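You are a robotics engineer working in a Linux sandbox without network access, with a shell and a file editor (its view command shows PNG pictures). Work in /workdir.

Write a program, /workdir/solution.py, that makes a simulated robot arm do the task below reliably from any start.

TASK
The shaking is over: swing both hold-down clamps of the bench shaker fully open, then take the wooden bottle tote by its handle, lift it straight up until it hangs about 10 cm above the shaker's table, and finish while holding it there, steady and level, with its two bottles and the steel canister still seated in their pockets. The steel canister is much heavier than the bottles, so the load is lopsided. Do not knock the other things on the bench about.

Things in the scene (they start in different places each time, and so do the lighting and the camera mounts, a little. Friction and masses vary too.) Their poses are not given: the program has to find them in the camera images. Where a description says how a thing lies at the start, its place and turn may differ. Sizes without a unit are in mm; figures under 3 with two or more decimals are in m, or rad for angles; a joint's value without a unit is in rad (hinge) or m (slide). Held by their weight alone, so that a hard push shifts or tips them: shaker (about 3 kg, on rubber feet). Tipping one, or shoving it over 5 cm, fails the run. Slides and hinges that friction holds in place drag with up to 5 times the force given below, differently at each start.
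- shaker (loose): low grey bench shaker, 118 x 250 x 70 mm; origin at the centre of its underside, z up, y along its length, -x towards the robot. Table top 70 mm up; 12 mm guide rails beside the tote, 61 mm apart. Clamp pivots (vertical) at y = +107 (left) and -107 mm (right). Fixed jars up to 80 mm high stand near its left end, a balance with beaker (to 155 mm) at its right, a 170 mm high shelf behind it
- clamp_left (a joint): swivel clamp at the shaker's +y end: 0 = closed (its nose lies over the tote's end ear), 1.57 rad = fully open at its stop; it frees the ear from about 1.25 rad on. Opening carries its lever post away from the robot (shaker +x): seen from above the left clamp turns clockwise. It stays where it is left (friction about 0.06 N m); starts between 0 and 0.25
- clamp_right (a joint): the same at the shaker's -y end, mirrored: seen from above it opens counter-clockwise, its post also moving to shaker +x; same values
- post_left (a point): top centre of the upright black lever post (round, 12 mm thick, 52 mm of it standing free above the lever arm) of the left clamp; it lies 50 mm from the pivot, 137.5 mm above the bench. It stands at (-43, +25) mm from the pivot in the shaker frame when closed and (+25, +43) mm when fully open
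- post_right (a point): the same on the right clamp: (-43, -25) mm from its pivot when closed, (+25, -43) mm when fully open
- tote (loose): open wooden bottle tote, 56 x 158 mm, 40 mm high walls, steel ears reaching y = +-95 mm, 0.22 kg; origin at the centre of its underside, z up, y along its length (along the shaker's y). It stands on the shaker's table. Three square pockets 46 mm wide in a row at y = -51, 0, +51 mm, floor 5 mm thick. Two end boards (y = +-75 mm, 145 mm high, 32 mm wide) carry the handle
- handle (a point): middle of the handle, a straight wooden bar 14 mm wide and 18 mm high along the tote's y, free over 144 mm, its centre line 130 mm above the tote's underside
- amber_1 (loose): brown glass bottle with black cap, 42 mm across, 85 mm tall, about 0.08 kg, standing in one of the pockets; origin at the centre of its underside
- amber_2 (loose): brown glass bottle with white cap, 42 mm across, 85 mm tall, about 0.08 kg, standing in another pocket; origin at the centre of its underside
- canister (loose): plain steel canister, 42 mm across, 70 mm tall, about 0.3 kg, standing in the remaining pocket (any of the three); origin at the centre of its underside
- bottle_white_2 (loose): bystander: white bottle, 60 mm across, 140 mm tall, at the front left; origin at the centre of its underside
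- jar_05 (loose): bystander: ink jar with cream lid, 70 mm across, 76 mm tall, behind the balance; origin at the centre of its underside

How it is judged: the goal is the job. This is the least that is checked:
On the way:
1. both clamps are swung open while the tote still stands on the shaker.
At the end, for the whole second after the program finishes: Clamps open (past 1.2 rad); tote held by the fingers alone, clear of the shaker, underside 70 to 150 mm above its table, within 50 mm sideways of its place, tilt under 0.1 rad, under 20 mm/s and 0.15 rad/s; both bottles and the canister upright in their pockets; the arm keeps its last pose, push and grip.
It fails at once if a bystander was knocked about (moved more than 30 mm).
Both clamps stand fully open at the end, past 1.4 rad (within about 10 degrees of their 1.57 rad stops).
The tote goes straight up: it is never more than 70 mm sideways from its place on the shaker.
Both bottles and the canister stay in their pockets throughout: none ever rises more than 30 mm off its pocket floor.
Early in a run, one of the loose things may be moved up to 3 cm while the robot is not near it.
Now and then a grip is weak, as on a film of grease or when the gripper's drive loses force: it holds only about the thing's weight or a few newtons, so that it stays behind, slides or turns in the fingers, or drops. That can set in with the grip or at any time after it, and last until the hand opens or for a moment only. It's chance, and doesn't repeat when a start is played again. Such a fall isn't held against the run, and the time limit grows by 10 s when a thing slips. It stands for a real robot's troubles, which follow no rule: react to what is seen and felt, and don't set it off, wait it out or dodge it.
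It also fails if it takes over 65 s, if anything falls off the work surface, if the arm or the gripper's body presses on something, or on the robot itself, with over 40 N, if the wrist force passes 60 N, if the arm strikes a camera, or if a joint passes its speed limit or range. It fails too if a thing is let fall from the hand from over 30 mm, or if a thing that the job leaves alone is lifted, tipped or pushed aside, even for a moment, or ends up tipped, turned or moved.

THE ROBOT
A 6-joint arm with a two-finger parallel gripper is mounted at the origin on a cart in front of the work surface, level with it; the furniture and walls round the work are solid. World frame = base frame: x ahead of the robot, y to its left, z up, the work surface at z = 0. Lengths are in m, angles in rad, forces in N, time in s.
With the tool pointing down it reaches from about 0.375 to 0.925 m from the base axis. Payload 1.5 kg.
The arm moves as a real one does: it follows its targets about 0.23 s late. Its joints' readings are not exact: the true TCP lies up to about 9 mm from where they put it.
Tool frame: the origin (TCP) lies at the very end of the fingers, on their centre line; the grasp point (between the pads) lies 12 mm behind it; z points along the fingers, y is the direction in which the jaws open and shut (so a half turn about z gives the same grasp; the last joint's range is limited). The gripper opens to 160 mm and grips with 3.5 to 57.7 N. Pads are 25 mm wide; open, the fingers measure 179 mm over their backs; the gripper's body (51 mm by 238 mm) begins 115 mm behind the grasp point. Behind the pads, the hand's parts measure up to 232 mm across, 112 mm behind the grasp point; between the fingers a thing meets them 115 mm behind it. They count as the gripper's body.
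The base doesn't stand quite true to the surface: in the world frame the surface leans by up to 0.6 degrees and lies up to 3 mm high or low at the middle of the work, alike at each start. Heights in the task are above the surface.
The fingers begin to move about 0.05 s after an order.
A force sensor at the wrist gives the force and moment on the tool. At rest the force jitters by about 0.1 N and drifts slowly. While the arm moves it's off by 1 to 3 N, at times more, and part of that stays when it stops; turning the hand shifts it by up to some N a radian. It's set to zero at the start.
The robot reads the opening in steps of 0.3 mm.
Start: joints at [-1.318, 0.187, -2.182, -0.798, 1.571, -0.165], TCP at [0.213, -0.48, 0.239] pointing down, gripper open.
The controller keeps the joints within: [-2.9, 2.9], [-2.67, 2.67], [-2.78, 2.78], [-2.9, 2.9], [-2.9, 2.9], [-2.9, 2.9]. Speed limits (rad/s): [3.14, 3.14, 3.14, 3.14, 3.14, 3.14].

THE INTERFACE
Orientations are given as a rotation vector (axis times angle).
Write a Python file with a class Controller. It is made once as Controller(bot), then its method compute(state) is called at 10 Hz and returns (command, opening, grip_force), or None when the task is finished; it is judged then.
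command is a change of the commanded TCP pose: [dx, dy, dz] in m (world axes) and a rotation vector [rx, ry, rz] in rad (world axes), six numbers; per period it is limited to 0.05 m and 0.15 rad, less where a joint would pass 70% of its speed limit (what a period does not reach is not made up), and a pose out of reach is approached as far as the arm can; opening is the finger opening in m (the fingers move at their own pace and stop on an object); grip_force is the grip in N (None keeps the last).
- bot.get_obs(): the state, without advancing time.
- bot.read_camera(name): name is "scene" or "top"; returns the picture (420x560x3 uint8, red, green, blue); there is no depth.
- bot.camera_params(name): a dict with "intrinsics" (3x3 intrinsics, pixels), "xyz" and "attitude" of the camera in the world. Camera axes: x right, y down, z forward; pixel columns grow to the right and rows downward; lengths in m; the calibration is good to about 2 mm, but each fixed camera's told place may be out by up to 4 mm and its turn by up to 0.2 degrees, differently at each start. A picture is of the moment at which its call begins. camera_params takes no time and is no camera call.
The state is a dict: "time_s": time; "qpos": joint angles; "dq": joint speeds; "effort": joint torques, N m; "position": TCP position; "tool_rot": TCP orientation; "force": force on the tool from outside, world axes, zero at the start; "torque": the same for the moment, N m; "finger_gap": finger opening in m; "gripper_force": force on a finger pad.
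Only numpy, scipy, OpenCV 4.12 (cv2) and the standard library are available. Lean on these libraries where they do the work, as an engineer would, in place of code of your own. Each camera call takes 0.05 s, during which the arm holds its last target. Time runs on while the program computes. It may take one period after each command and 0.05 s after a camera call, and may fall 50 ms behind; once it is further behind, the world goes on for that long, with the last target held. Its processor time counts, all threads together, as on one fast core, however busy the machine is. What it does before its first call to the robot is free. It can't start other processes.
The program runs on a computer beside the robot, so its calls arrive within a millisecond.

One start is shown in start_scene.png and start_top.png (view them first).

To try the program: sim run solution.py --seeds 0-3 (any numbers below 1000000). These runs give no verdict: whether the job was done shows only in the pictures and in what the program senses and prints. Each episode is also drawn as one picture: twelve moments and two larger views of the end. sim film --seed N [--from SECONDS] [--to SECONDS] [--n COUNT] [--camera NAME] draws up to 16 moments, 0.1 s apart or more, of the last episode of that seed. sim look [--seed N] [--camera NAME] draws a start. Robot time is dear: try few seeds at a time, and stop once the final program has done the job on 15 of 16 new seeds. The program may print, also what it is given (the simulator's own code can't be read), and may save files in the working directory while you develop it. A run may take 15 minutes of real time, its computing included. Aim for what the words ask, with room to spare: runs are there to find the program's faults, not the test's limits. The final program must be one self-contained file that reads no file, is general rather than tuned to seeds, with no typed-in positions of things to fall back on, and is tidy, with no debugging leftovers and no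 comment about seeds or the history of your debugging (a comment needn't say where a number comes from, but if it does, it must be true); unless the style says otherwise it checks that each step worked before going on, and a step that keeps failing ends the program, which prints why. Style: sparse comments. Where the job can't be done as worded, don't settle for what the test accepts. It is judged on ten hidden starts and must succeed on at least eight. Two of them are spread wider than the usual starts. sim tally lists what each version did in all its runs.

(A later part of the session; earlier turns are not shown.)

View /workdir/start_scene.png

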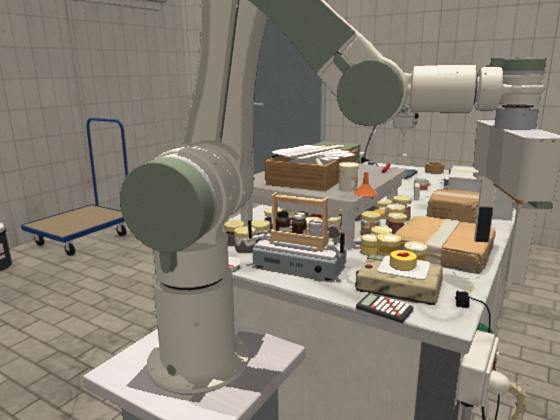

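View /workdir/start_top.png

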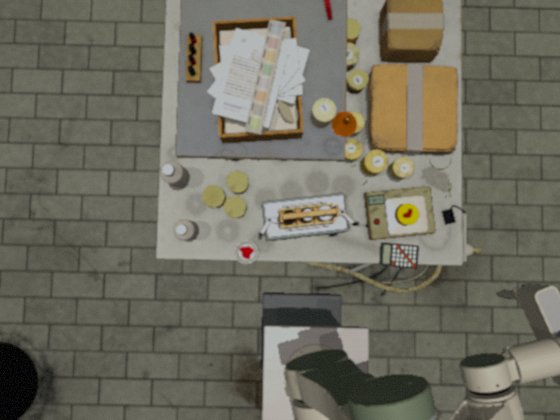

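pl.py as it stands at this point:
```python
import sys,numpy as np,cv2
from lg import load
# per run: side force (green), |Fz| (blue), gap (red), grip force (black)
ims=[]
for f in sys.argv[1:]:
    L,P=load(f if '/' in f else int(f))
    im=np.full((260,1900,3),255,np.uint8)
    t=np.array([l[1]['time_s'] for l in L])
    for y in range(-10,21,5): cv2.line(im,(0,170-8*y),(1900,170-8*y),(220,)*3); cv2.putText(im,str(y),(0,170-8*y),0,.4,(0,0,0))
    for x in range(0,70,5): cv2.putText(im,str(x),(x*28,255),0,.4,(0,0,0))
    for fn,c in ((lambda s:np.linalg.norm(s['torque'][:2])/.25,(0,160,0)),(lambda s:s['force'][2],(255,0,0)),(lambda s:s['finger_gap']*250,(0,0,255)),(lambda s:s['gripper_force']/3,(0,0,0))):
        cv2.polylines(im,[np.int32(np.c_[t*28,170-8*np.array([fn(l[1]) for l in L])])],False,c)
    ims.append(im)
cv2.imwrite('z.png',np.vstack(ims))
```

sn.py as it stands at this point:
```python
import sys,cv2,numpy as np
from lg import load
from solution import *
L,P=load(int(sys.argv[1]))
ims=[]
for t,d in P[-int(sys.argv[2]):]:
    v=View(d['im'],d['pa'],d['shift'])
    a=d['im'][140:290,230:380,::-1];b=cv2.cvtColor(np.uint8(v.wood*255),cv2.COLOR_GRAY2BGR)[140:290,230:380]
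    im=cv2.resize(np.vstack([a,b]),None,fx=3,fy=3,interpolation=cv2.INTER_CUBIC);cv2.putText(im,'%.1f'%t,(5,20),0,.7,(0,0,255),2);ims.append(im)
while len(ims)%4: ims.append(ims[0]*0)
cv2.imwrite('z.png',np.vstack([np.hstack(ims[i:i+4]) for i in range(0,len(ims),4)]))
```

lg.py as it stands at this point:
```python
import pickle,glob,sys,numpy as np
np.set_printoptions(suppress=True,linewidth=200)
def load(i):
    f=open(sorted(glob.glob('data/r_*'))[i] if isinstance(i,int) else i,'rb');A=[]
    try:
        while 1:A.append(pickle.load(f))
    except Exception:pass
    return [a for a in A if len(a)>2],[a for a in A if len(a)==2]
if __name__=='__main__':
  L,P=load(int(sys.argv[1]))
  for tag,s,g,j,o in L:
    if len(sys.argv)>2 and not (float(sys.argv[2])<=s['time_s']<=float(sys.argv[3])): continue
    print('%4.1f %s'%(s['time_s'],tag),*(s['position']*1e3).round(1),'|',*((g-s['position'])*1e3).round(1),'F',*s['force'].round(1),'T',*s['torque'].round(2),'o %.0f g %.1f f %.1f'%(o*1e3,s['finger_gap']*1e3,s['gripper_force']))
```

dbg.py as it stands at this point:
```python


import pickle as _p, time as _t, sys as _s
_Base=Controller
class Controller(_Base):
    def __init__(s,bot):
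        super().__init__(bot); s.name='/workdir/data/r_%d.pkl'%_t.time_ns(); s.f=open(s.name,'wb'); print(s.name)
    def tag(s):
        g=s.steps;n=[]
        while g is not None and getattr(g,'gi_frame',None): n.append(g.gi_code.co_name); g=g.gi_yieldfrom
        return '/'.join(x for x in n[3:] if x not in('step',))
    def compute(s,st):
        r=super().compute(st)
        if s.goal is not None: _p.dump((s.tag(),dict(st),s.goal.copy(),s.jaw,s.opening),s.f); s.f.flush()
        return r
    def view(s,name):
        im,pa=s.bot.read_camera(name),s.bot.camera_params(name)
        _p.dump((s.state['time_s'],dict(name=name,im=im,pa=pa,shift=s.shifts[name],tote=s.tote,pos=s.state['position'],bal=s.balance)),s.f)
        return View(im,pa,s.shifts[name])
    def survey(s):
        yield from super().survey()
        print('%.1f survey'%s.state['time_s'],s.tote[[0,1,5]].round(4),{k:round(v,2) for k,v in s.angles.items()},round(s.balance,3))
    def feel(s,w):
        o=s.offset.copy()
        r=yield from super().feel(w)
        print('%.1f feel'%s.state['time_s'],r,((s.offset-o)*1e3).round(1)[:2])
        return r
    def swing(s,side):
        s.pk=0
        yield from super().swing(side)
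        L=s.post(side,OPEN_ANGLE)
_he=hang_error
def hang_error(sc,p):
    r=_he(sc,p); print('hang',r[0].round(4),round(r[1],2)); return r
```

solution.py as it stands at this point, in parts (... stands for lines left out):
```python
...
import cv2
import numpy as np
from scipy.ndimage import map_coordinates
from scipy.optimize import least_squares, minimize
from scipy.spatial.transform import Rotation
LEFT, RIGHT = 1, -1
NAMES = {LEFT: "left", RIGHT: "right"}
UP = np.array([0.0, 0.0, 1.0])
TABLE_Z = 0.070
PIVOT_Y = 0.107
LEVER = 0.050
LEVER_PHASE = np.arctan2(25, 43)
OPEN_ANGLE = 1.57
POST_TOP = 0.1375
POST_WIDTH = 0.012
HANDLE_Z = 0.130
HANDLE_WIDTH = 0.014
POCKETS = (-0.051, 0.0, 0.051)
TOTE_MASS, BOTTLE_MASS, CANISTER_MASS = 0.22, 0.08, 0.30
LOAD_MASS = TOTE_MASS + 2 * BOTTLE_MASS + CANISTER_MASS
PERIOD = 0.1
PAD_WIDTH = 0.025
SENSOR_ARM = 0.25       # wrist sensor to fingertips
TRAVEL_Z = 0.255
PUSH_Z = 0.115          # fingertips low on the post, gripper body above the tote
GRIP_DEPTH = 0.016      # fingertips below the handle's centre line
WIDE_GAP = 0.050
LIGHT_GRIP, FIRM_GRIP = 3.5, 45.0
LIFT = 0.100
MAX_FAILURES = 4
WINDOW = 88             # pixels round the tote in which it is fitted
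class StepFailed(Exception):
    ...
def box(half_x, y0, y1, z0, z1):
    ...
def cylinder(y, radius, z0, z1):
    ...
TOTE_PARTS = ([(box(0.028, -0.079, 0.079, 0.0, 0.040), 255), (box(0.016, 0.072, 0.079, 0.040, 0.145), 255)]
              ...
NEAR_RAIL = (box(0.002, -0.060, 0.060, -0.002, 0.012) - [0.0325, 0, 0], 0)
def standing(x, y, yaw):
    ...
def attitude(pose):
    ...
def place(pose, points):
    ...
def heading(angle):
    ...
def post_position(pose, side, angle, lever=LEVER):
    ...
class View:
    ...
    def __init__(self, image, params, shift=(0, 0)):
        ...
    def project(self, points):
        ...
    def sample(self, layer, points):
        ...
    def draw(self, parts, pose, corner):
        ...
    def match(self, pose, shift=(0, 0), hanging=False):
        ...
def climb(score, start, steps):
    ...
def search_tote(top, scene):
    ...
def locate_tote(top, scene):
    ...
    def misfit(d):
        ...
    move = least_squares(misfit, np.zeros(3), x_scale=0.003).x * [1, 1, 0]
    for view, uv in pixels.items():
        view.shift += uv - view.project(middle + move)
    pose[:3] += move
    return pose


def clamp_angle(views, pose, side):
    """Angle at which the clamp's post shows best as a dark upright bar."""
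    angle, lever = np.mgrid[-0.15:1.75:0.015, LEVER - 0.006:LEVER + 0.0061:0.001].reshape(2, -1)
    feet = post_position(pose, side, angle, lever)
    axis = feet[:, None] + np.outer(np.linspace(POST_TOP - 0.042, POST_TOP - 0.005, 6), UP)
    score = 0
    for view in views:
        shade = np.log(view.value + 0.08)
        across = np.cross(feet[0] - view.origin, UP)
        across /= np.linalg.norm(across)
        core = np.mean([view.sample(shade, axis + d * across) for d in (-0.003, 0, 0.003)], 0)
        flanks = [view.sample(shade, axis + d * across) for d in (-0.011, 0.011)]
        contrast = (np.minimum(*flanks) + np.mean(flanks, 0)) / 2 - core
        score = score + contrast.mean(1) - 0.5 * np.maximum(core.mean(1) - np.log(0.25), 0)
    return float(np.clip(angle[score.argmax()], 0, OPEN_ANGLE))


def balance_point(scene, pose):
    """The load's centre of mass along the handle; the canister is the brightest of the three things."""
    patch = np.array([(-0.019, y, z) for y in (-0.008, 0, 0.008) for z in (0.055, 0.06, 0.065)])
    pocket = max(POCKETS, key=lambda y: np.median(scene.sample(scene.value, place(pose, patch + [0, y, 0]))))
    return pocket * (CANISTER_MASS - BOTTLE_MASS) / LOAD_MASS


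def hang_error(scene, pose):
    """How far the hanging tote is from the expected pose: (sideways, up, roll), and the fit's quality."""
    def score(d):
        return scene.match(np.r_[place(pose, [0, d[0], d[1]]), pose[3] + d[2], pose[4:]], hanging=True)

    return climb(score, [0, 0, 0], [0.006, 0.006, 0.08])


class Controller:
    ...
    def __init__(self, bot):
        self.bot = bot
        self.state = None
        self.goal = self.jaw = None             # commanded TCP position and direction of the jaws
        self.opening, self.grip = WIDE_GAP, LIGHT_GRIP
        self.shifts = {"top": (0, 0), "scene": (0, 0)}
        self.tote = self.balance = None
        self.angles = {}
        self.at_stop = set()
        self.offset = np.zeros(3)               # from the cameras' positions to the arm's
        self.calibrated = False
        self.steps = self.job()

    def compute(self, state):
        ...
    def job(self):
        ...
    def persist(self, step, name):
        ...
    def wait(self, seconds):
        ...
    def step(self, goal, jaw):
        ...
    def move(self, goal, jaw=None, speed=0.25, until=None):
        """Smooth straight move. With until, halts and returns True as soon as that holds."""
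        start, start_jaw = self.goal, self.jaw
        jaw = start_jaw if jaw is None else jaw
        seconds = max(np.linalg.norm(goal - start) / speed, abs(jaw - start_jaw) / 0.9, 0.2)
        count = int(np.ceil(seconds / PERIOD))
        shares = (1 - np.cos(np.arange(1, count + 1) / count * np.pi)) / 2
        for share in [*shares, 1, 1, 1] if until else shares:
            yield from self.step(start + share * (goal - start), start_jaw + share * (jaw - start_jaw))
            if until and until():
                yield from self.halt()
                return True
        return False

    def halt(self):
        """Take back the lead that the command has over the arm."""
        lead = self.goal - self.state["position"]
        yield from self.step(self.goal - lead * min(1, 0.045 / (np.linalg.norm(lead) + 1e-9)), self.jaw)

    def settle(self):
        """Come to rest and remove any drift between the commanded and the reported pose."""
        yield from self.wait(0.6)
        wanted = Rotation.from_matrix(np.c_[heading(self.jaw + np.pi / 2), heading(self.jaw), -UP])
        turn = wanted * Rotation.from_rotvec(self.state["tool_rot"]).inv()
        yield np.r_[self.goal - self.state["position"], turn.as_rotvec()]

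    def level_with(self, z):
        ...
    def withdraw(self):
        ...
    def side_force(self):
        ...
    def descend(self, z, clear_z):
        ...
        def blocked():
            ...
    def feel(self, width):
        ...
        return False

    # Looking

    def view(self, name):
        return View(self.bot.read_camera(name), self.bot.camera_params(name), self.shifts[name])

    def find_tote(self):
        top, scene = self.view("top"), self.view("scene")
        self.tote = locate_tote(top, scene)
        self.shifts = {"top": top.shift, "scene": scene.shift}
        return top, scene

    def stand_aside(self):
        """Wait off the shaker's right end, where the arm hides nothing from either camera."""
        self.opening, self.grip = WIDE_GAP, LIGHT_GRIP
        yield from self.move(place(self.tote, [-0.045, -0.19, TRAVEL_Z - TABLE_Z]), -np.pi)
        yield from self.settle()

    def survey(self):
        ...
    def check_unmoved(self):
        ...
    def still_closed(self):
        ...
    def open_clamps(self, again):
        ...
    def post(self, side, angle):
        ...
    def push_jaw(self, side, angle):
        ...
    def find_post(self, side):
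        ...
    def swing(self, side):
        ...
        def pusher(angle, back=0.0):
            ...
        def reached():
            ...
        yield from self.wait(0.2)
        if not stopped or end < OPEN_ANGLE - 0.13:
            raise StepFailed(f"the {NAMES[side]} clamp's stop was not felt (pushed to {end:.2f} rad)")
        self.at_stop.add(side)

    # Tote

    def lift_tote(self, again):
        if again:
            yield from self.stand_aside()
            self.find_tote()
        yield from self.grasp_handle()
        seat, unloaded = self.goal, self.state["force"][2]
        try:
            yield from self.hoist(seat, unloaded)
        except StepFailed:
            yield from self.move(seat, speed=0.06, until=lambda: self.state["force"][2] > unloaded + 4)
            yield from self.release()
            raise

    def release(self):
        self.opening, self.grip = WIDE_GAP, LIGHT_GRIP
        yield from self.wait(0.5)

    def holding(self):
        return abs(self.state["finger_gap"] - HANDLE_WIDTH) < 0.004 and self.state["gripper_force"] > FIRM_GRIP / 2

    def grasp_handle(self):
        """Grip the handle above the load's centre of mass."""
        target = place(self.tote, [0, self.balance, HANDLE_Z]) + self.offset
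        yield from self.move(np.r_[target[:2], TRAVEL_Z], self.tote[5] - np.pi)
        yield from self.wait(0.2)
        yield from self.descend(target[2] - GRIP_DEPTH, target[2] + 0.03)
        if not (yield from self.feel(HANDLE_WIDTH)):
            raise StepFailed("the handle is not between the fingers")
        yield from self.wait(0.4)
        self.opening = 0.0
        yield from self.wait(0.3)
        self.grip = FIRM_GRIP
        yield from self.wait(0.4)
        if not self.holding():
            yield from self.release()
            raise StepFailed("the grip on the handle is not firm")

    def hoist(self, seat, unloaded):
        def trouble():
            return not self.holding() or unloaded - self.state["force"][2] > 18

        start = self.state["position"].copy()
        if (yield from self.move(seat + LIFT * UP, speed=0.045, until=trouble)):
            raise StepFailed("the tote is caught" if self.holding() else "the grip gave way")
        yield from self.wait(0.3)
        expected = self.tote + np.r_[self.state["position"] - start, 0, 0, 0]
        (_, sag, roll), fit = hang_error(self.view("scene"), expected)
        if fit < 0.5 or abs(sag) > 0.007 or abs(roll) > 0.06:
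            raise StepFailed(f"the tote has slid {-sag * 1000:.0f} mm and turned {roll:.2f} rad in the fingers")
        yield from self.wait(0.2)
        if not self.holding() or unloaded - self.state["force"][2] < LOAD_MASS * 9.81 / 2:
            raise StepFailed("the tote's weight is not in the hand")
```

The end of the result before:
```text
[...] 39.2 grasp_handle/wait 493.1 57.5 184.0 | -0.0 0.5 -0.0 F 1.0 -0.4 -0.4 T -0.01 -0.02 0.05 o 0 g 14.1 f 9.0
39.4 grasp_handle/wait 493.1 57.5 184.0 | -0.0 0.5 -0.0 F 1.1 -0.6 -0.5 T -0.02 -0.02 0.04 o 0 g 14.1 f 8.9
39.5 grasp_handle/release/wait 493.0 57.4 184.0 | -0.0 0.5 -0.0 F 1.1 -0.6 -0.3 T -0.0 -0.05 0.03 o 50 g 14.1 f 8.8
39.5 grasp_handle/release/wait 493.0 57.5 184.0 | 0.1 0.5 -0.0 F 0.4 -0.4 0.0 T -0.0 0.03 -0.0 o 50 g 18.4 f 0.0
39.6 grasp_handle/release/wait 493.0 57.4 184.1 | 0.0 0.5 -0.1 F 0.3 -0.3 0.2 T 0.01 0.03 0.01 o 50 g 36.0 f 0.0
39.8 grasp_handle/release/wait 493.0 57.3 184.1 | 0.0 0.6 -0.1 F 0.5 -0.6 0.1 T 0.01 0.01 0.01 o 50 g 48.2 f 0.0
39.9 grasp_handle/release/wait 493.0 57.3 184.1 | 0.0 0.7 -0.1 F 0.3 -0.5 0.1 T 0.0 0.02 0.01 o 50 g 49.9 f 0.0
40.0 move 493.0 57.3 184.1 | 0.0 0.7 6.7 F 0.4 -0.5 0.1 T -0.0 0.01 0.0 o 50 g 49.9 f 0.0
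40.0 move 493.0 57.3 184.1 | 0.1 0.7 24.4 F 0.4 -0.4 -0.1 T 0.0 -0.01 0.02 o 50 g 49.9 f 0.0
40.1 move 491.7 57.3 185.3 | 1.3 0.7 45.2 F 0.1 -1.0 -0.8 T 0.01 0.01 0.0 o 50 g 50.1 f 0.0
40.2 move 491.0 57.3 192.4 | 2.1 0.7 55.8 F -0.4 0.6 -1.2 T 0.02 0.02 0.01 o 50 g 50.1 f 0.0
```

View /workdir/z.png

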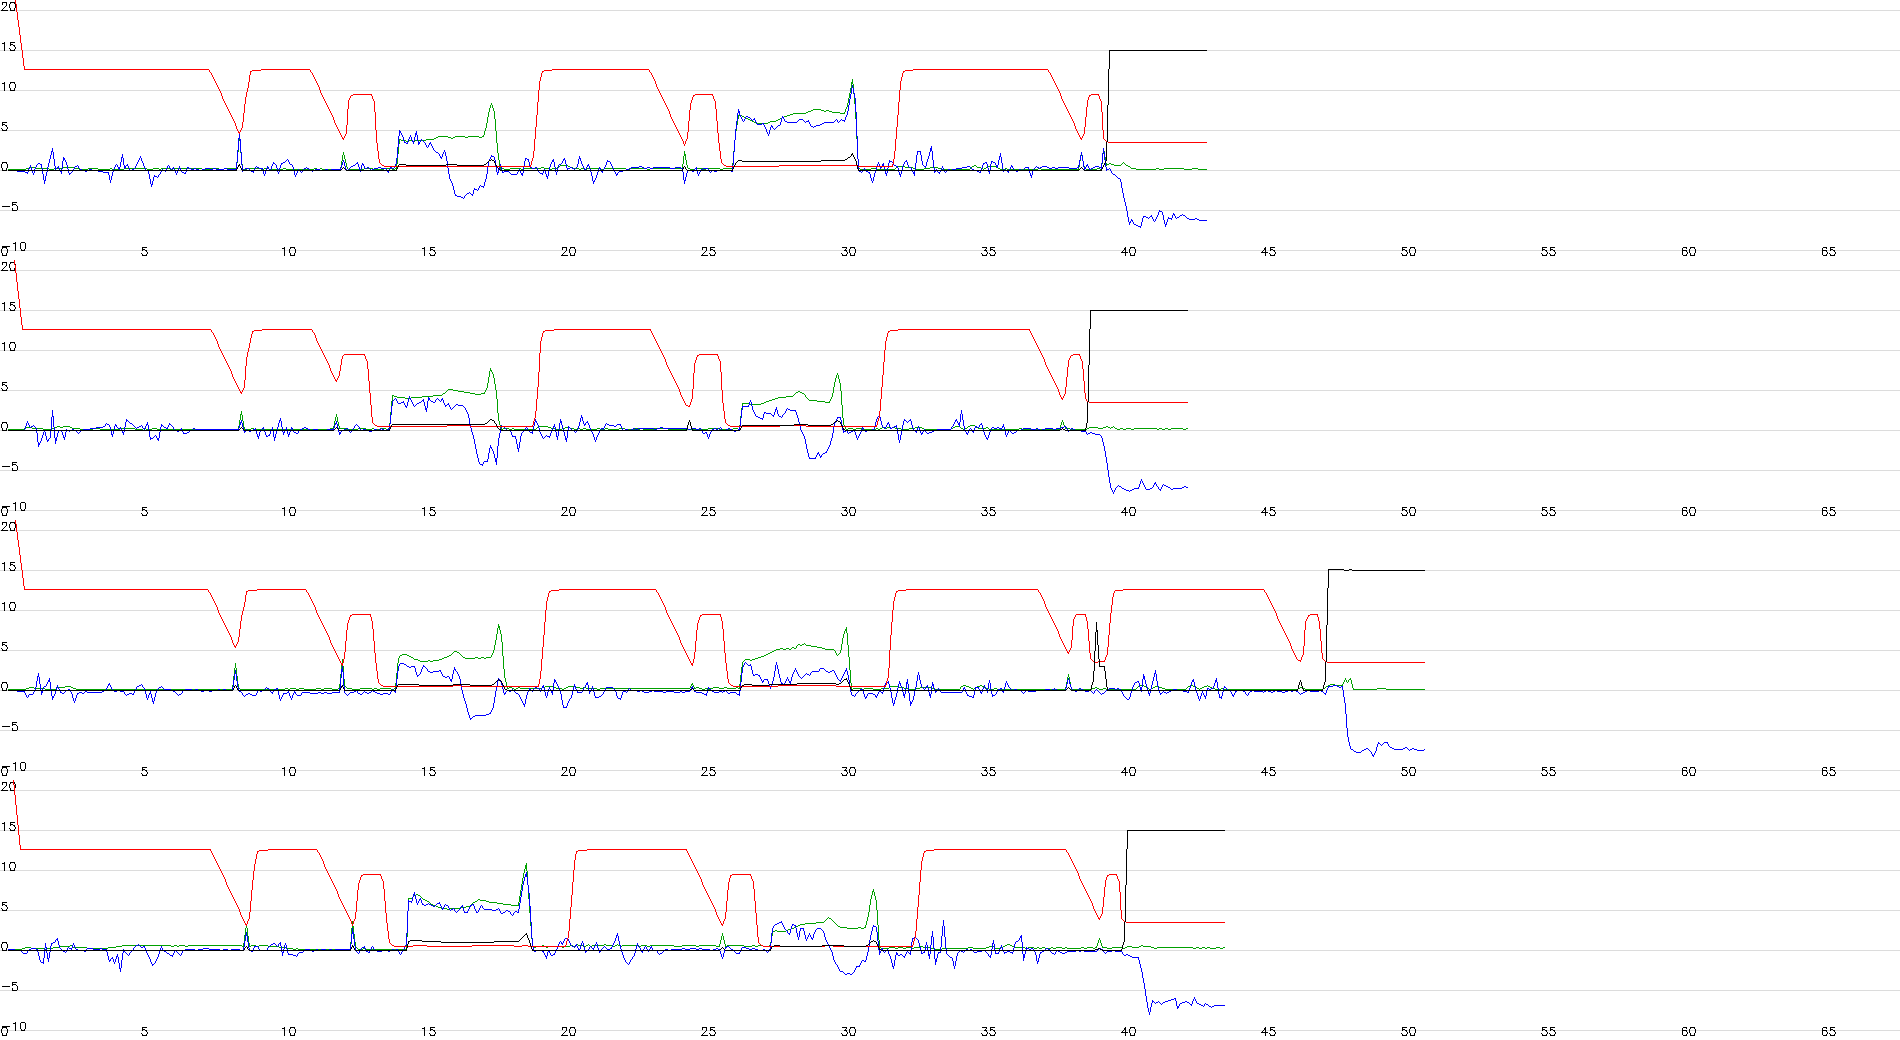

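```bash
cd /workdir; python3 - <<'E'
s=open('solution.py').read()
def rep(a,b):
    global s
    assert s.count(a)==1,a
    s=s.replace(a,b)
rep('''def clamp_angle(''','''def relocate_tote(top, scene):
    """Pose of a tote that was set down or has fallen, and so may lean on a rail."""
    x, y, yaw = search_tote(top, scene)

    def score(pose):
        return (top.match(pose) + scene.match(pose)) / 2

    upright = climb(lambda p: score(standing(*p)), [x, y, yaw], [0.006, 0.006, 0.06])
    pose, fit = standing(*upright[0]), upright[1]
    starts = [pose + [-0.08 * pitch, 0, 0.03 * abs(pitch), 0, pitch, 0] for pitch in (-0.2, 0, 0.2)]
    free, free_fit = climb(score, max(starts, key=score), [0.006, 0.006, 0.004, 0.05, 0.1, 0.04])
    if free_fit > fit + 0.03:
        pose, fit = free, free_fit
    if fit < 0.55 or max(abs(pose[3:5])) > 0.35:
        raise StepFailed("the tote is no longer seen standing on the shaker")
    return pose


def clamp_angle(''')
a=s.index("    def lift_tote(")
s=s[:a]+'''    def lift_tote(self, again):
        if again:
            yield from self.stand_aside()
            self.tote = relocate_tote(self.view("top"), self.view("scene"))
        yield from self.grasp_handle()
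        seat, unloaded = self.goal, self.state["force"][2]
        try:
            yield from self.hoist(unloaded)
        except StepFailed:
            yield from self.set_down(seat, unloaded)
            raise

    def handle_between_fingers(self):
        return -0.004 < self.state["finger_gap"] - HANDLE_WIDTH < 0.008

    def holding(self):
        return self.handle_between_fingers() and self.state["gripper_force"] > FIRM_GRIP / 2

    def release(self):
        self.opening, self.grip = WIDE_GAP, LIGHT_GRIP
        yield from self.wait(0.5)

    def grasp_handle(self):
        """Grip the handle above the load's centre of mass."""
        target = place(self.tote, [0, self.balance, HANDLE_Z]) + self.offset
        yield from self.move(np.r_[target[:2], TRAVEL_Z], self.tote[5] - np.pi)
        yield from self.wait(0.2)
        yield from self.descend(target[2] - GRIP_DEPTH, target[2] + 0.03)
        if not (yield from self.feel(HANDLE_WIDTH)):
            raise StepFailed("the handle is not between the fingers")
        yield from self.wait(0.3)
        self.opening = 0.0
        yield from self.wait(0.3)
        self.grip = FIRM_GRIP
        yield from self.wait(0.4)
        if not self.holding():
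            yield from self.release()
            raise StepFailed("the grip on the handle is not firm")

    def hoist(self, unloaded):
        """Lift straight up, then make sure that the tote hangs level and still."""
        def load():
            return unloaded - self.state["force"][2]

        start = self.state["position"].copy()
        if (yield from self.move(self.goal + LIFT * UP, speed=0.045, until=lambda: not self.holding() or load() > 18)):
            raise StepFailed("the tote is caught" if self.holding() else "the grip gave way")
        rises = []
        for _ in range(2):
            yield from self.wait(0.2)
            handle = place(self.tote, [0, 0, HANDLE_Z]) + self.state["position"] - start
            (_, rise, roll), fit = hang_error(self.view("scene"), np.r_[handle - HANDLE_Z * UP, 0, 0, self.tote[5]])
            rises.append(rise)
            yield from self.wait(PERIOD)
            if not self.holding() or load() < LOAD_MASS * 9.81 / 2:
                raise StepFailed("the grip gave way")
            if fit < 0.5 or abs(rise) > 0.008 or abs(roll) > 0.07:
                raise StepFailed(f"the tote has slid {-rise * 1000:.0f} mm and turned {roll:.2f} rad in the fingers")
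        if rises[0] - rises[1] > 0.002:
            raise StepFailed("the tote is creeping down in the fingers")

    def set_down(self, seat, unloaded):
        """Lower the tote, if it is still in the hand, until the shaker carries it, and let go."""
        def over():
            return not self.handle_between_fingers() or self.state["force"][2] > unloaded + 3

        for height, speed in ((0.025, 0.08), (0.0, 0.025)):
            if self.goal[2] > seat[2] + height and not over():
                yield from self.move(seat + height * UP, speed=speed, until=over)
        yield from self.release()
'''
rep('''    def find_tote(self):
        top, scene = self.view("top"), self.view("scene")
        self.tote = locate_tote(top, scene)
        self.shifts = {"top": top.shift, "scene": scene.shift}
        return top, scene
''','''    def find_tote(self):
        top, scene = self.view("top"), self.view("scene")
        self.tote = locate_tote(top, scene)
        self.shifts = {"top": top.shift, "scene": scene.shift}
        return top, scene
''')
open('solution.py','w').write(s)
E
cat >> dbg.py <<'E'
_rl=relocate_tote
def relocate_tote(t,s):
    r=_rl(t,s); print('reloc',r.round(4),round(t.match(r),2),round(s.match(r),2)); return r
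E
cat > inj.py <<'E'

_B2=Controller
class Controller(_B2):
    # test only: weaken the grip near the top of the first lift, hidden from the program
    weak=0
    def compute(s,st):
        if s.weak==0 and s.grip==FIRM_GRIP and st['position'][2]>0.265: s.weak=1
        if s.weak==1 and s.opening>0.02: s.weak=2
        if s.weak==1 and MODE!='drive': st=dict(st,gripper_force=45.)
        r=super().compute(st)
        if r is not None and s.weak==1 and s.opening<0.02:
            o=0.0139 if MODE=='drop' and st['force'][2]<s.f0-3 else r[1]
            return r[0],o,3.5
        if s.weak==0 and s.grip!=FIRM_GRIP: s.f0=st['force'][2]
        return r
E
(cat solution.py dbg.py inj.py; echo "MODE='drop'") > exp2.py; sim run exp2.py --seeds 5;(cat solution.py dbg.py inj.py; echo "MODE='drive'") > exp2.py; sim run exp2.py --seeds 6; python3 pl.py -2 -1
```

View /workdir/z.png

```text
seed 5: stopped at 75.00 s: out of time (75.0 s, 1.74 s of it while the program computed)
  peaks (forces smoothed over 0.04 s; joint_speed as a share of its limit): {'wrist_N': 8.85, 'joint_speed': 0.44}
  printed:
    /workdir/data/r_1799218687842271154.pkl
    3.0 survey [ 0.512   0.0285 -0.0676] {1: 0.09, -1: 0.21} 0.016
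    8.6 feel True [-2.1  2.5]
    12.3 feel True [-1.2 -1. ]
    24.8 feel True [0. 0.]
    33.6 survey [ 0.5118  0.0283 -0.0758] {1: 1.5, -1: 1.57} 0.016
    38.2 feel True [-0.7  0.1]
    42.2 s, lifting the tote: the grip gave way
    reloc [ 0.5139  0.0042  0.0764 -0.0914 -0.0087 -0.0642] 0.88 0.78
    48.8 feel True [-0.  0.]
    51.4 s, lifting the tote: the grip gave way
    reloc [ 0.5135  0.0051  0.0763 -0.0864 -0.0033 -0.0631] 0.88 0.78
    58.3 feel True [-0.  0.]
    hang [-0.0126  0.0042 -0.0996] 0.9
    65.4 s, lifting the tote: the tote has slid -4 mm and turned -0.10 rad in the fingers
    reloc [ 0.5144  0.0053  0.0766 -0.0879 -0.0086 -0.0524] 0.88 0.78
    72.4 feel True [-0.  0.]
seed 5 drawn, picture: /workdir/pics/film_22_5.png
1 run
seed 6: stopped at 65.00 s: out of time (65.0 s, 1.88 s of it while the program computed)
  peaks (forces smoothed over 0.04 s; joint_speed as a share of its limit): {'wrist_N': 13.11, 'joint_speed': 0.44}
  printed:
    /workdir/data/r_1799218857101169028.pkl
    3.3 survey [ 0.4812  0.0259 -0.0407] {1: 0.06, -1: 0.03} -0.016
    8.9 feel True [-3.1  3.5]
    12.6 feel True [-1.3 -1.1]
    25.3 feel True [0. 0.]
    34.5 survey [ 0.4813  0.0268 -0.0367] {1: 1.56, -1: 1.57} -0.016
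    39.1 feel True [-2.2  0.1]
    42.7 s, lifting the tote: the grip gave way
    reloc [ 0.4834  0.0398  0.0752  0.0423 -0.0123 -0.0402] 0.84 0.77
    48.9 feel True [-0.  0.]
    hang [0.0098 0.0026 0.1178] 0.87
    56.0 s, lifting the tote: the tote has slid -3 mm and turned 0.12 rad in the fingers
    reloc [ 0.4828  0.039   0.0729  0.0241  0.005  -0.0694] 0.81 0.76
    62.9 feel True [-0.2  0. ]
seed 6 drawn, picture: /workdir/pics/film_23_6.png
1 run
```

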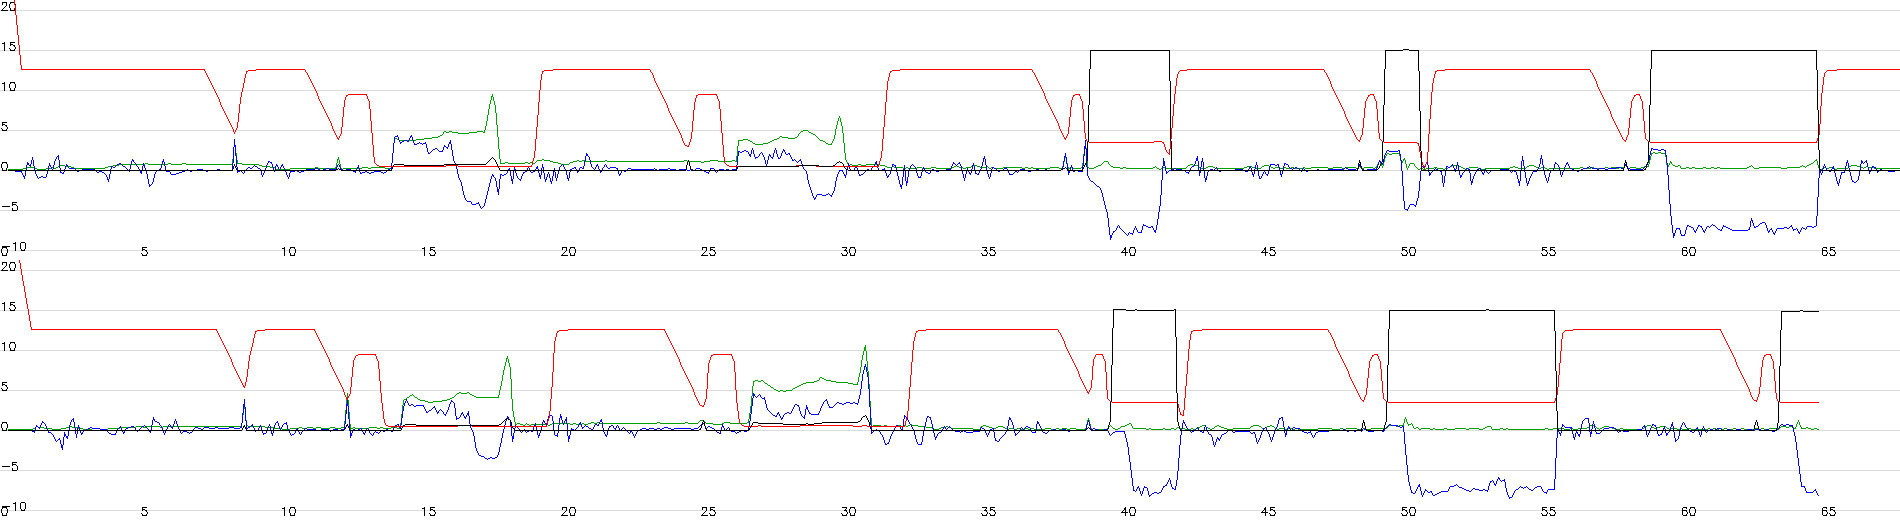

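```bash
cd /workdir; python3 sn.py -2 8; cp z.png z1.png; python3 sn.py -1 8; python3 -c "
import cv2,numpy as np
a=cv2.imread('z1.png');b=cv2.imread('z.png')
cv2.imwrite('z.png',np.vstack([a[:450],a[900:1350],b[:450],b[900:1350]]))"; python3 lg.py -1 41.5 42.3 | cut -c1-150; python3 lg.py -2 40.7 41.8 | cut -c1-150
```

View /workdir/z.png

```text
41.6 hoist/move 474.0 12.0 242.6 | 0.0 0.7 20.3 F 1.1 -0.5 -7.0 T 0.03 -0.02 0.0 o 0 g 13.8 f 45.0
41.7 hoist/move 474.0 12.0 249.1 | 0.0 0.7 19.1 F 1.8 -1.0 -7.0 T 0.02 -0.02 -0.0 o 0 g 13.8 f 45.0
41.8 hoist/move 474.0 12.0 255.3 | 0.0 0.7 17.5 F 1.6 -0.6 -6.1 T 0.02 -0.02 -0.0 o 0 g 13.8 f 45.0
41.9 hoist/move 474.0 12.0 261.1 | 0.0 0.7 15.6 F 1.6 -0.5 -7.3 T 0.02 -0.03 -0.01 o 0 g 13.8 f 45.0
42.0 hoist/move 474.0 12.0 266.5 | 0.0 0.7 13.4 F 0.9 -0.8 -7.5 T 0.02 -0.01 -0.02 o 0 g 13.8 f 45.0
42.1 hoist/move/halt 474.4 11.8 271.6 | 0.0 0.0 0.0 F 0.9 -1.3 -6.0 T -0.03 -0.06 0.01 o 0 g 14.1 f 3.5
42.2 set_down/release/wait 475.0 11.8 276.1 | -0.6 0.0 -4.5 F 1.2 -0.6 -1.0 T 0.02 0.04 -0.01 o 50 g 7.6 f 0.0
42.3 set_down/release/wait 477.2 11.4 278.9 | -2.8 0.4 -7.3 F 1.5 -0.5 1.2 T -0.02 -0.05 -0.01 o 50 g 7.0 f 0.0
40.8 hoist/move 509.0 45.6 242.6 | 0.1 0.6 20.2 F 1.3 0.2 -7.8 T -0.01 -0.04 -0.02 o 0 g 13.8 f 45.0
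40.9 hoist/move 509.0 45.6 249.1 | 0.0 0.7 19.0 F 1.2 -0.9 -6.8 T -0.02 -0.04 -0.02 o 0 g 13.8 f 45.0
41.0 hoist/move 509.0 45.6 255.3 | 0.0 0.6 17.4 F 1.7 -0.1 -7.0 T -0.02 -0.04 -0.03 o 0 g 13.8 f 45.0
41.0 hoist/move 509.0 45.6 261.2 | 0.0 0.7 15.6 F 1.3 -0.3 -7.2 T -0.03 -0.04 -0.03 o 0 g 13.8 f 45.0
41.1 hoist/move 509.0 45.6 266.5 | 0.0 0.6 13.4 F 1.4 0.1 -7.1 T -0.01 -0.05 -0.03 o 0 g 13.8 f 45.0
41.2 hoist/move 509.2 45.8 271.4 | -0.1 0.5 10.8 F 1.8 0.0 -7.8 T 0.06 -0.11 -0.02 o 0 g 14.1 f 45.0
41.4 hoist/move 509.0 45.8 275.2 | 0.1 0.5 8.3 F 1.0 0.1 -6.6 T 0.02 -0.05 -0.01 o 0 g 14.1 f 45.0
41.5 hoist/move 509.4 45.7 278.9 | -0.3 0.6 5.1 F 0.8 0.8 -4.1 T 0.02 0.01 -0.02 o 0 g 14.1 f 45.0
41.5 hoist/move 512.0 45.5 284.2 | -2.9 0.8 -0.2 F 1.8 -0.8 1.4 T -0.0 -0.09 -0.01 o 0 g 13.8 f 45.0
41.6 hoist/move/halt 510.5 45.6 284.4 | 0.0 0.0 0.0 F 0.9 -0.0 -0.4 T 0.01 -0.04 -0.05 o 0 g 9.5 f 45.0
41.8 set_down/release/wait 509.6 45.7 284.0 | 0.9 -0.1 0.3 F 1.1 -0.0 -0.1 T 0.01 -0.04 -0.03 o 50 g 7.9 f 45.0
```

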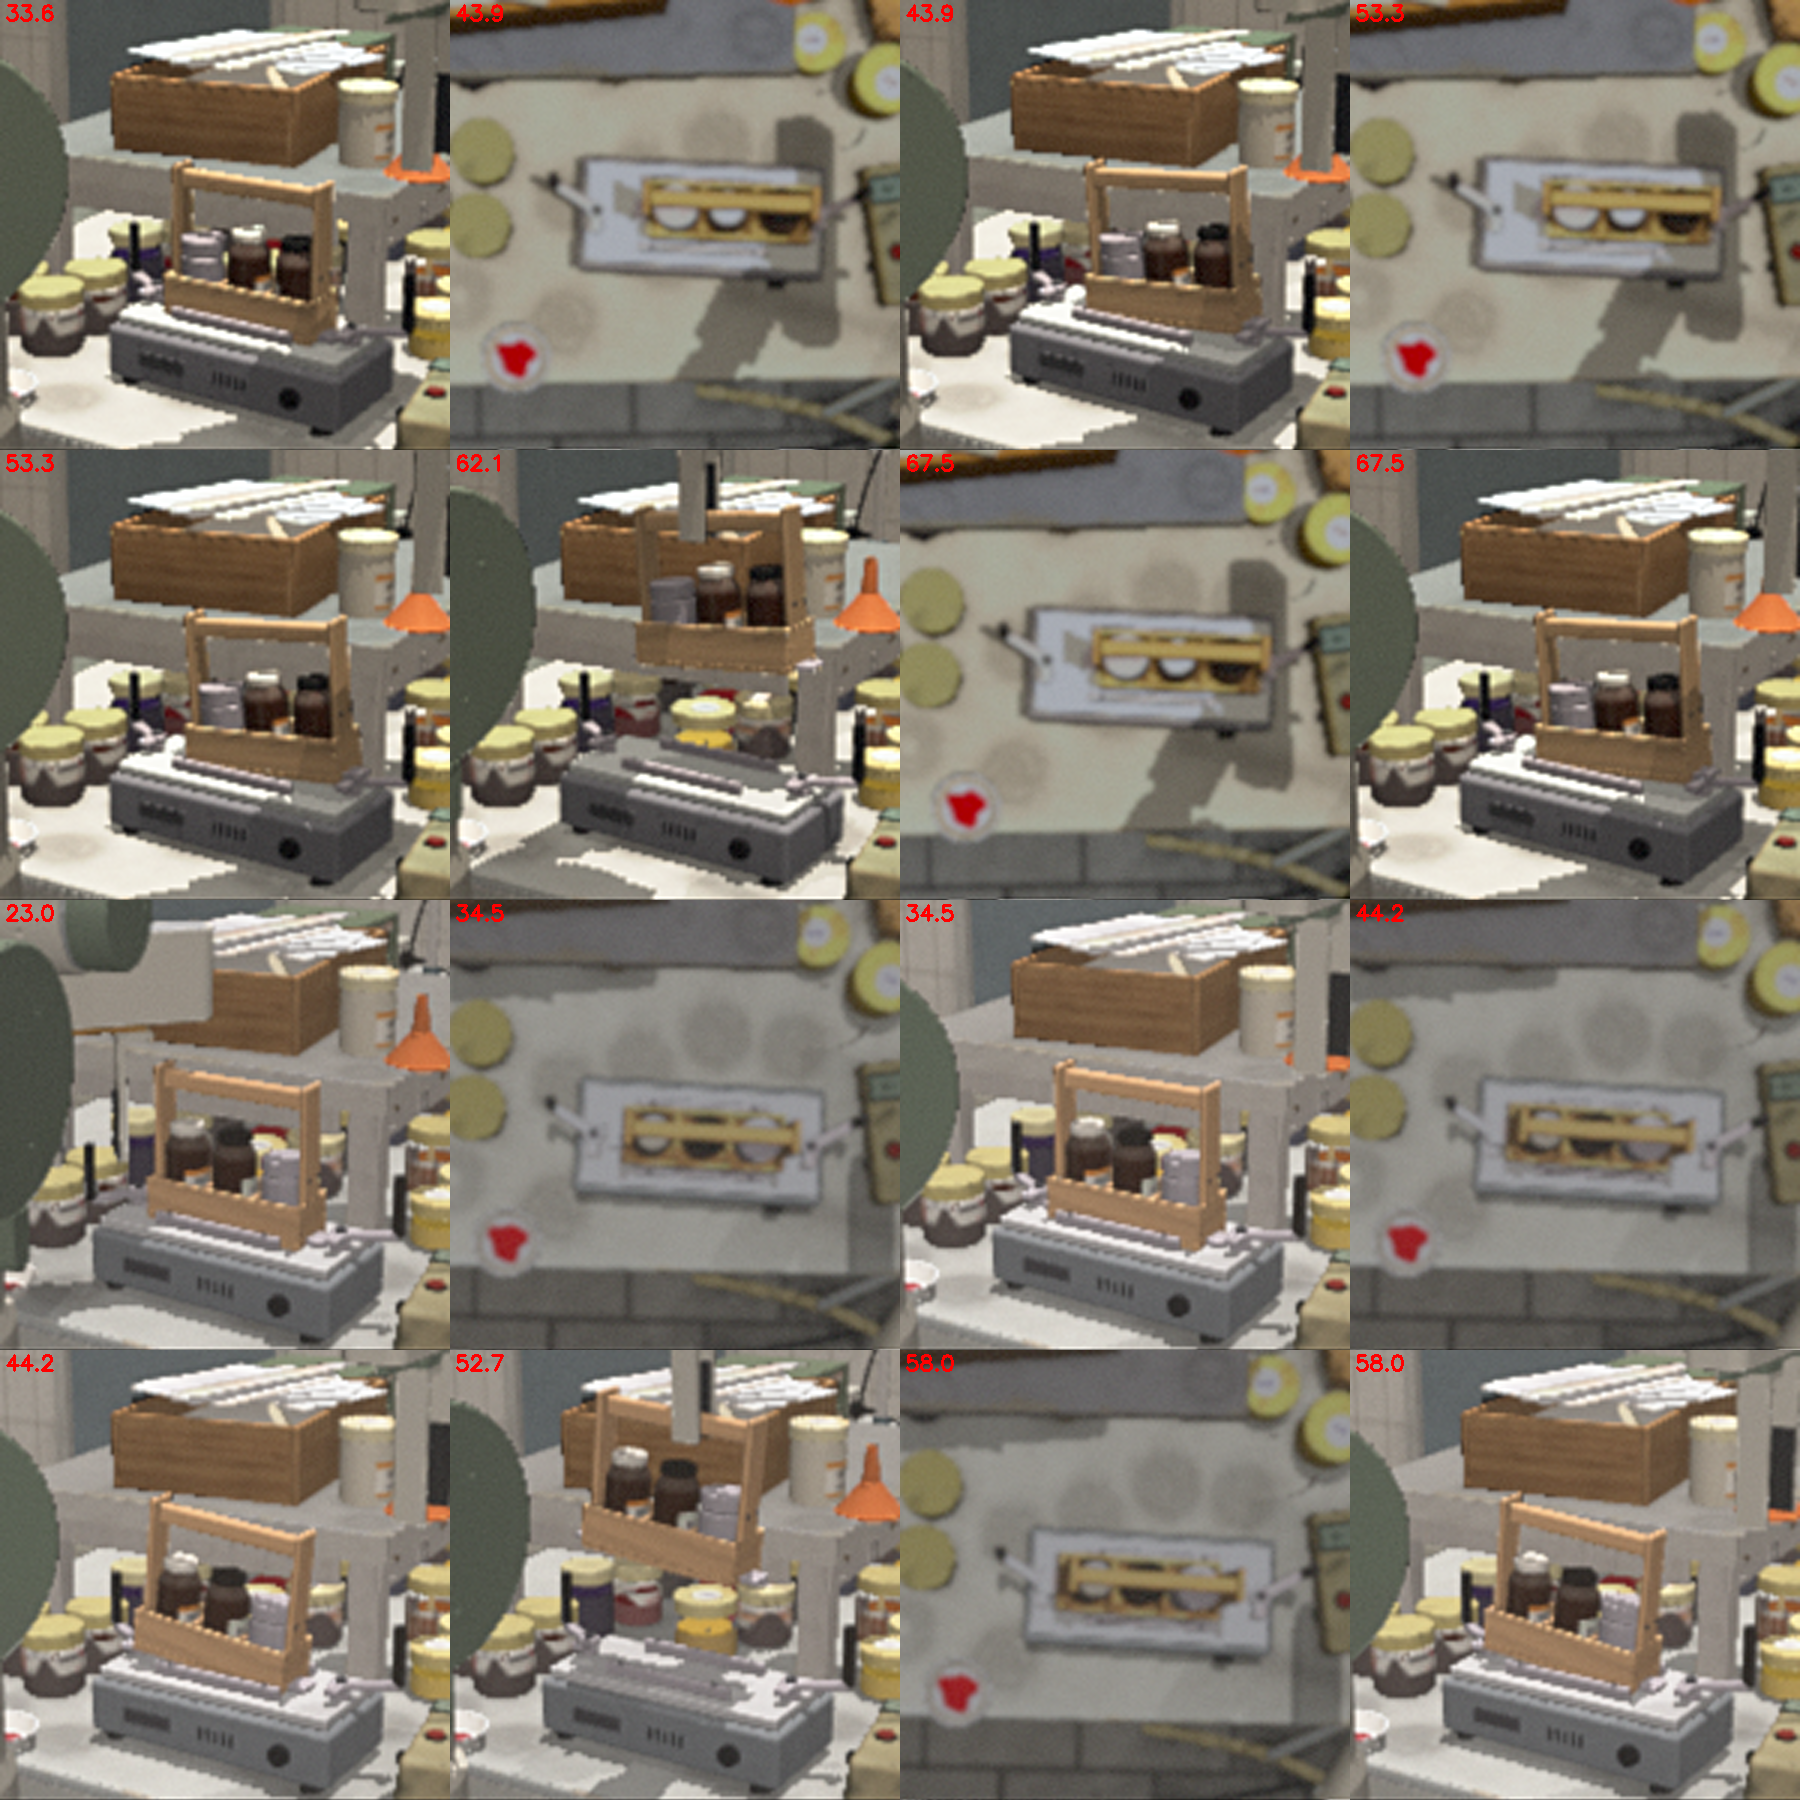

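```bash
cd /workdir; python3 - <<'E'
s=open('solution.py').read()
def rep(a,b):
    global s
    assert s.count(a)==1,a
    s=s.replace(a,b)
a=s.index("def relocate_tote");b=s.index("def clamp_angle")
s=s[:a]+'''def relocate_tote(top, scene):
    """Pose of a tote that was set down or has fallen, and so may lean on a rail or a clamp."""
    x, y, yaw = search_tote(top, scene)

    def score(pose):
        return (top.match(pose) + scene.match(pose)) / 2

    def leaning(p):
        """Tilts are about the tote's middle, which keeps them nearly independent of its position."""
        pose = standing(*p[:3]) + [0, 0, p[3], p[4], p[5], 0]
        return np.r_[place(pose, -0.07 * UP) + 0.07 * UP, pose[3:]]

    tilts = [(0, 0), (0.1, 0), (-0.1, 0), (0, 0.2), (0, -0.2)]
    starts = [(x, y, yaw, 0.08 * abs(roll) + 0.028 * abs(pitch), roll, pitch) for roll, pitch in tilts]
    best = max(starts, key=lambda p: score(leaning(p)))
    best, fit = climb(lambda p: score(leaning(p)), best, [0.006, 0.006, 0.05, 0.005, 0.08, 0.1])
    if fit < 0.55 or max(abs(best[4:])) > 0.35:
        raise StepFailed("the tote is no longer seen standing on the shaker")
    return leaning(best)


'''+s[b:]
a=s.index("def hang_error");b=s.index("class Controller")
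s=s[:a]+'''def hang_error(scene, grip_point, balance, yaw):
    """How far a tote that should hang from grip_point has sunk and rolled, and the fit's quality."""
    def score(d):
        pose = np.r_[grip_point - d[1] * UP, d[2], 0, yaw]
        return scene.match(np.r_[place(pose, [0, d[0] - balance, -HANDLE_Z]), pose[3:]], hanging=True)

    start = max(((0, 0, roll) for roll in np.arange(-0.24, 0.25, 0.06)), key=score)
    (_, sunk, roll), fit = climb(score, start, [0.005, 0.005, 0.05])
    return sunk, roll, fit


def hand_attitude(jaw, roll):
    """The hand pointing down with its jaws along the heading jaw, then rolled about that heading."""
    down = Rotation.from_matrix(np.c_[heading(jaw + np.pi / 2), heading(jaw), -UP])
    return Rotation.from_rotvec(roll * heading(jaw)) * down


'''+s[b:]
rep('''        self.goal = self.jaw = None             # commanded TCP position and direction of the jaws
''','''        self.goal, self.jaw, self.roll = None, None, 0.0    # commanded TCP position and attitude
''')
rep('''        self.offset = np.zeros(3)               # from the cameras' positions to the arm's
''','''        self.offset = np.zeros(3)                           # from the cameras' positions to the arm's
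''')
rep("self.tote = self.balance = None","self.tote = self.balance = self.first_grip = None")
a=s.index("    def step(");b=s.index("            if until and until")
s=s[:a]+'''    def step(self, goal, jaw, roll=0.0):
        turn = hand_attitude(jaw, roll) * hand_attitude(self.jaw, self.roll).inv()
        command = np.r_[goal - self.goal, turn.as_rotvec()]
        self.goal, self.jaw, self.roll = np.array(goal), jaw, roll
        yield command

    def move(self, goal, jaw=None, roll=None, speed=0.25, until=None):
        """Smooth straight move. With until, halts and returns True as soon as that holds."""
        start = np.r_[self.goal, self.jaw, self.roll]
        change = np.r_[goal, self.jaw if jaw is None else jaw, self.roll if roll is None else roll] - start
        seconds = max(np.linalg.norm(change[:3]) / speed, abs(change[3]) / 0.9, abs(change[4]) / 0.2, 0.2)
        count = int(np.ceil(seconds / PERIOD))
        shares = (1 - np.cos(np.arange(1, count + 1) / count * np.pi)) / 2
        for share in [*shares, 1, 1, 1] if until else shares:
            pose = start + share * change
            yield from self.step(pose[:3], *pose[3:])
'''+s[b:]
rep("+ 1e-9)), self.jaw)","+ 1e-9)), self.jaw, self.roll)")
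rep('''        wanted = Rotation.from_matrix(np.c_[heading(self.jaw + np.pi / 2), heading(self.jaw), -UP])
        turn = wanted *''','''        turn = hand_attitude(self.jaw, self.roll) *''')
rep("TRAVEL_Z - TABLE_Z]), -np.pi)","0])[:2], TRAVEL_Z], -np.pi, 0.0)")
rep("self.move(place(self.tote, [-0.045","self.move(np.r_[place(self.tote, [-0.045")
a=s.index("        yield from self.wait(0.3)\n        self.opening = 0.0\n")
s=s[:a]+'''        yield from self.wait(0.3)
        for _ in range(2):
            self.opening = 0.0
            yield from self.wait(0.4)
            self.grip = FIRM_GRIP
            yield from self.wait(0.4)
            if self.holding():
                return
            print(f"{self.state['time_s']:.1f} s: the grip is weak, letting go")
            yield from self.release()
        raise StepFailed("the grip on the handle is not firm")

    def carry(self, goal, roll, unloaded):
        def trouble():
            return not self.holding() or unloaded - self.state["force"][2] > 18

        if (yield from self.move(goal, roll=roll, speed=0.045, until=trouble)):
            raise StepFailed("the tote is caught" if self.holding() else "the grip gave way")

    def inspect(self, seat, unloaded):
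        """Check that the tote hangs in the hand; returns how far it has sunk in the fingers, and its roll."""
        yield from self.wait(0.2)
        grip_point = place(self.tote, [0, self.balance, HANDLE_Z]) + self.state["position"] - seat
        sunk, roll, fit = hang_error(self.view("scene"), grip_point, self.balance, self.tote[5])
        yield from self.wait(PERIOD)
        if not self.holding() or unloaded - self.state["force"][2] < LOAD_MASS * 9.81 / 2:
            raise StepFailed("the grip gave way")
        if fit < 0.5 or sunk > 0.008 or abs(roll) > 0.3:
            raise StepFailed(f"the tote has slid {sunk * 1000:.0f} mm and turned {roll:.2f} rad in the fingers")
        return sunk, roll

    def hoist(self, seat, unloaded):
        """Lift straight up, then make sure that the tote hangs level and still above its place."""
        yield from self.carry(seat + LIFT * UP, 0.0, unloaded)
        above = self.first_grip + LIFT * UP
        for _ in range(3):
            sunk, roll = yield from self.inspect(seat, unloaded)
            if abs(roll) < 0.045 and np.linalg.norm(self.goal - above) < 0.01:
                sunk_later, roll_later = yield from self.inspect(seat, unloaded)
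                if sunk_later - sunk > 0.002 or abs(roll_later - roll) > 0.04:
                    raise StepFailed("the tote is creeping in the fingers")
                return
            yield from self.carry(above, self.roll + roll, unloaded)
        raise StepFailed("the tote will not hang level")

    def set_down(self, seat, unloaded):
        """Lower the tote, if it is still in the hand, until the shaker carries it, and let go."""
        def over():
            return not self.handle_between_fingers() or self.state["force"][2] > unloaded + 3

        for z, speed in ((seat[2] + 0.025, 0.08), (seat[2], 0.025)):
            if self.goal[2] > z and (over() or (yield from self.move(self.level_with(z), speed=speed, until=over))):
                break
        yield from self.release()
'''
rep('''        try:
            yield from self.hoist(unloaded)''','''        if self.first_grip is None:
            self.first_grip = seat
        try:
            yield from self.hoist(seat, unloaded)''')
open('solution.py','w').write(s)
d=open('dbg.py').read()
d=d.replace("""def hang_error(sc,p):
    r=_he(sc,p); print('hang',r[0].round(4),round(r[1],2)); return r""","""def hang_error(*a):
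    r=_he(*a); print('hang',np.round(r,4)); return r""")
open('dbg.py','w').write(d)
E
cat > t4.py <<'E'
import glob,time
from solution import *
from lg import load
for f in sorted(glob.glob('data/r_*'))[1:]:
    L,P=load(f)
    a=[l[1] for l in L if l[0].startswith('grasp_handle/feel') and l[1]['gripper_force']==0 and l[1]['time_s']<41][4:10]
    b=[l[1] for l in L if l[0].startswith('hoist') and .23<l[1]['position'][2]<.265 and l[1]['time_s']<51][:6]
    m=lambda x,k:np.mean([s[k] for s in x],0)
    W=(m(a,'force')-m(b,'force'))[2];T=m(b,'torque')-m(a,'torque')
    print(f[-10:],'bal',round(P[-1][1]['bal'],3),'W %.1f  com-grip %.1f mm'%(W,-T[0]/W*1e3))
    for (t,d),(t2,e) in zip(P,P[1:]):
        if d['name']=='top' and t>40:
            t0=time.time();v=[View(x['im'],x['pa'],x['shift']) for x in (d,e)];p=relocate_tote(*v);print('   ',t,p.round(4),[round(x.match(p),2) for x in v],round(time.time()-t0,2))
E
python3 t4.py
```

```text
044666.pkl bal -0.016 W 7.8  com-grip -6.2 mm
427261.pkl bal 0.016 W 6.4  com-grip -1.3 mm
794623.pkl bal 0.0 W 6.1  com-grip -1.7 mm
381264.pkl bal 0.0 W 6.9  com-grip 0.2 mm
    41.95 [ 0.4999  0.054   0.0698 -0.0132 -0.0107  0.0149] [0.9, 0.89] 0.58
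627271.pkl bal -0.016 W 7.1  com-grip -1.8 mm
271154.pkl bal 0.016 W 7.3  com-grip 3.4 mm
    43.85 [ 0.5136  0.0049  0.0766 -0.0857 -0.0068 -0.0659] [0.88, 0.78] 0.62
    53.2667 [ 0.5132  0.0049  0.0765 -0.0873 -0.0034 -0.0678] [0.88, 0.78] 0.64
    67.4667 [ 0.5142  0.0043  0.0765 -0.0909 -0.0103 -0.0652] [0.88, 0.78] 0.56
169028.pkl bal -0.016 W 7.0  com-grip -6.0 mm
    44.1667 [ 0.4834  0.0398  0.0749  0.0468 -0.0114 -0.0446] [0.84, 0.78] 0.76
    58.0167 [ 0.484   0.0405  0.0758  0.0516 -0.0122 -0.0394] [0.83, 0.77] 0.64
```

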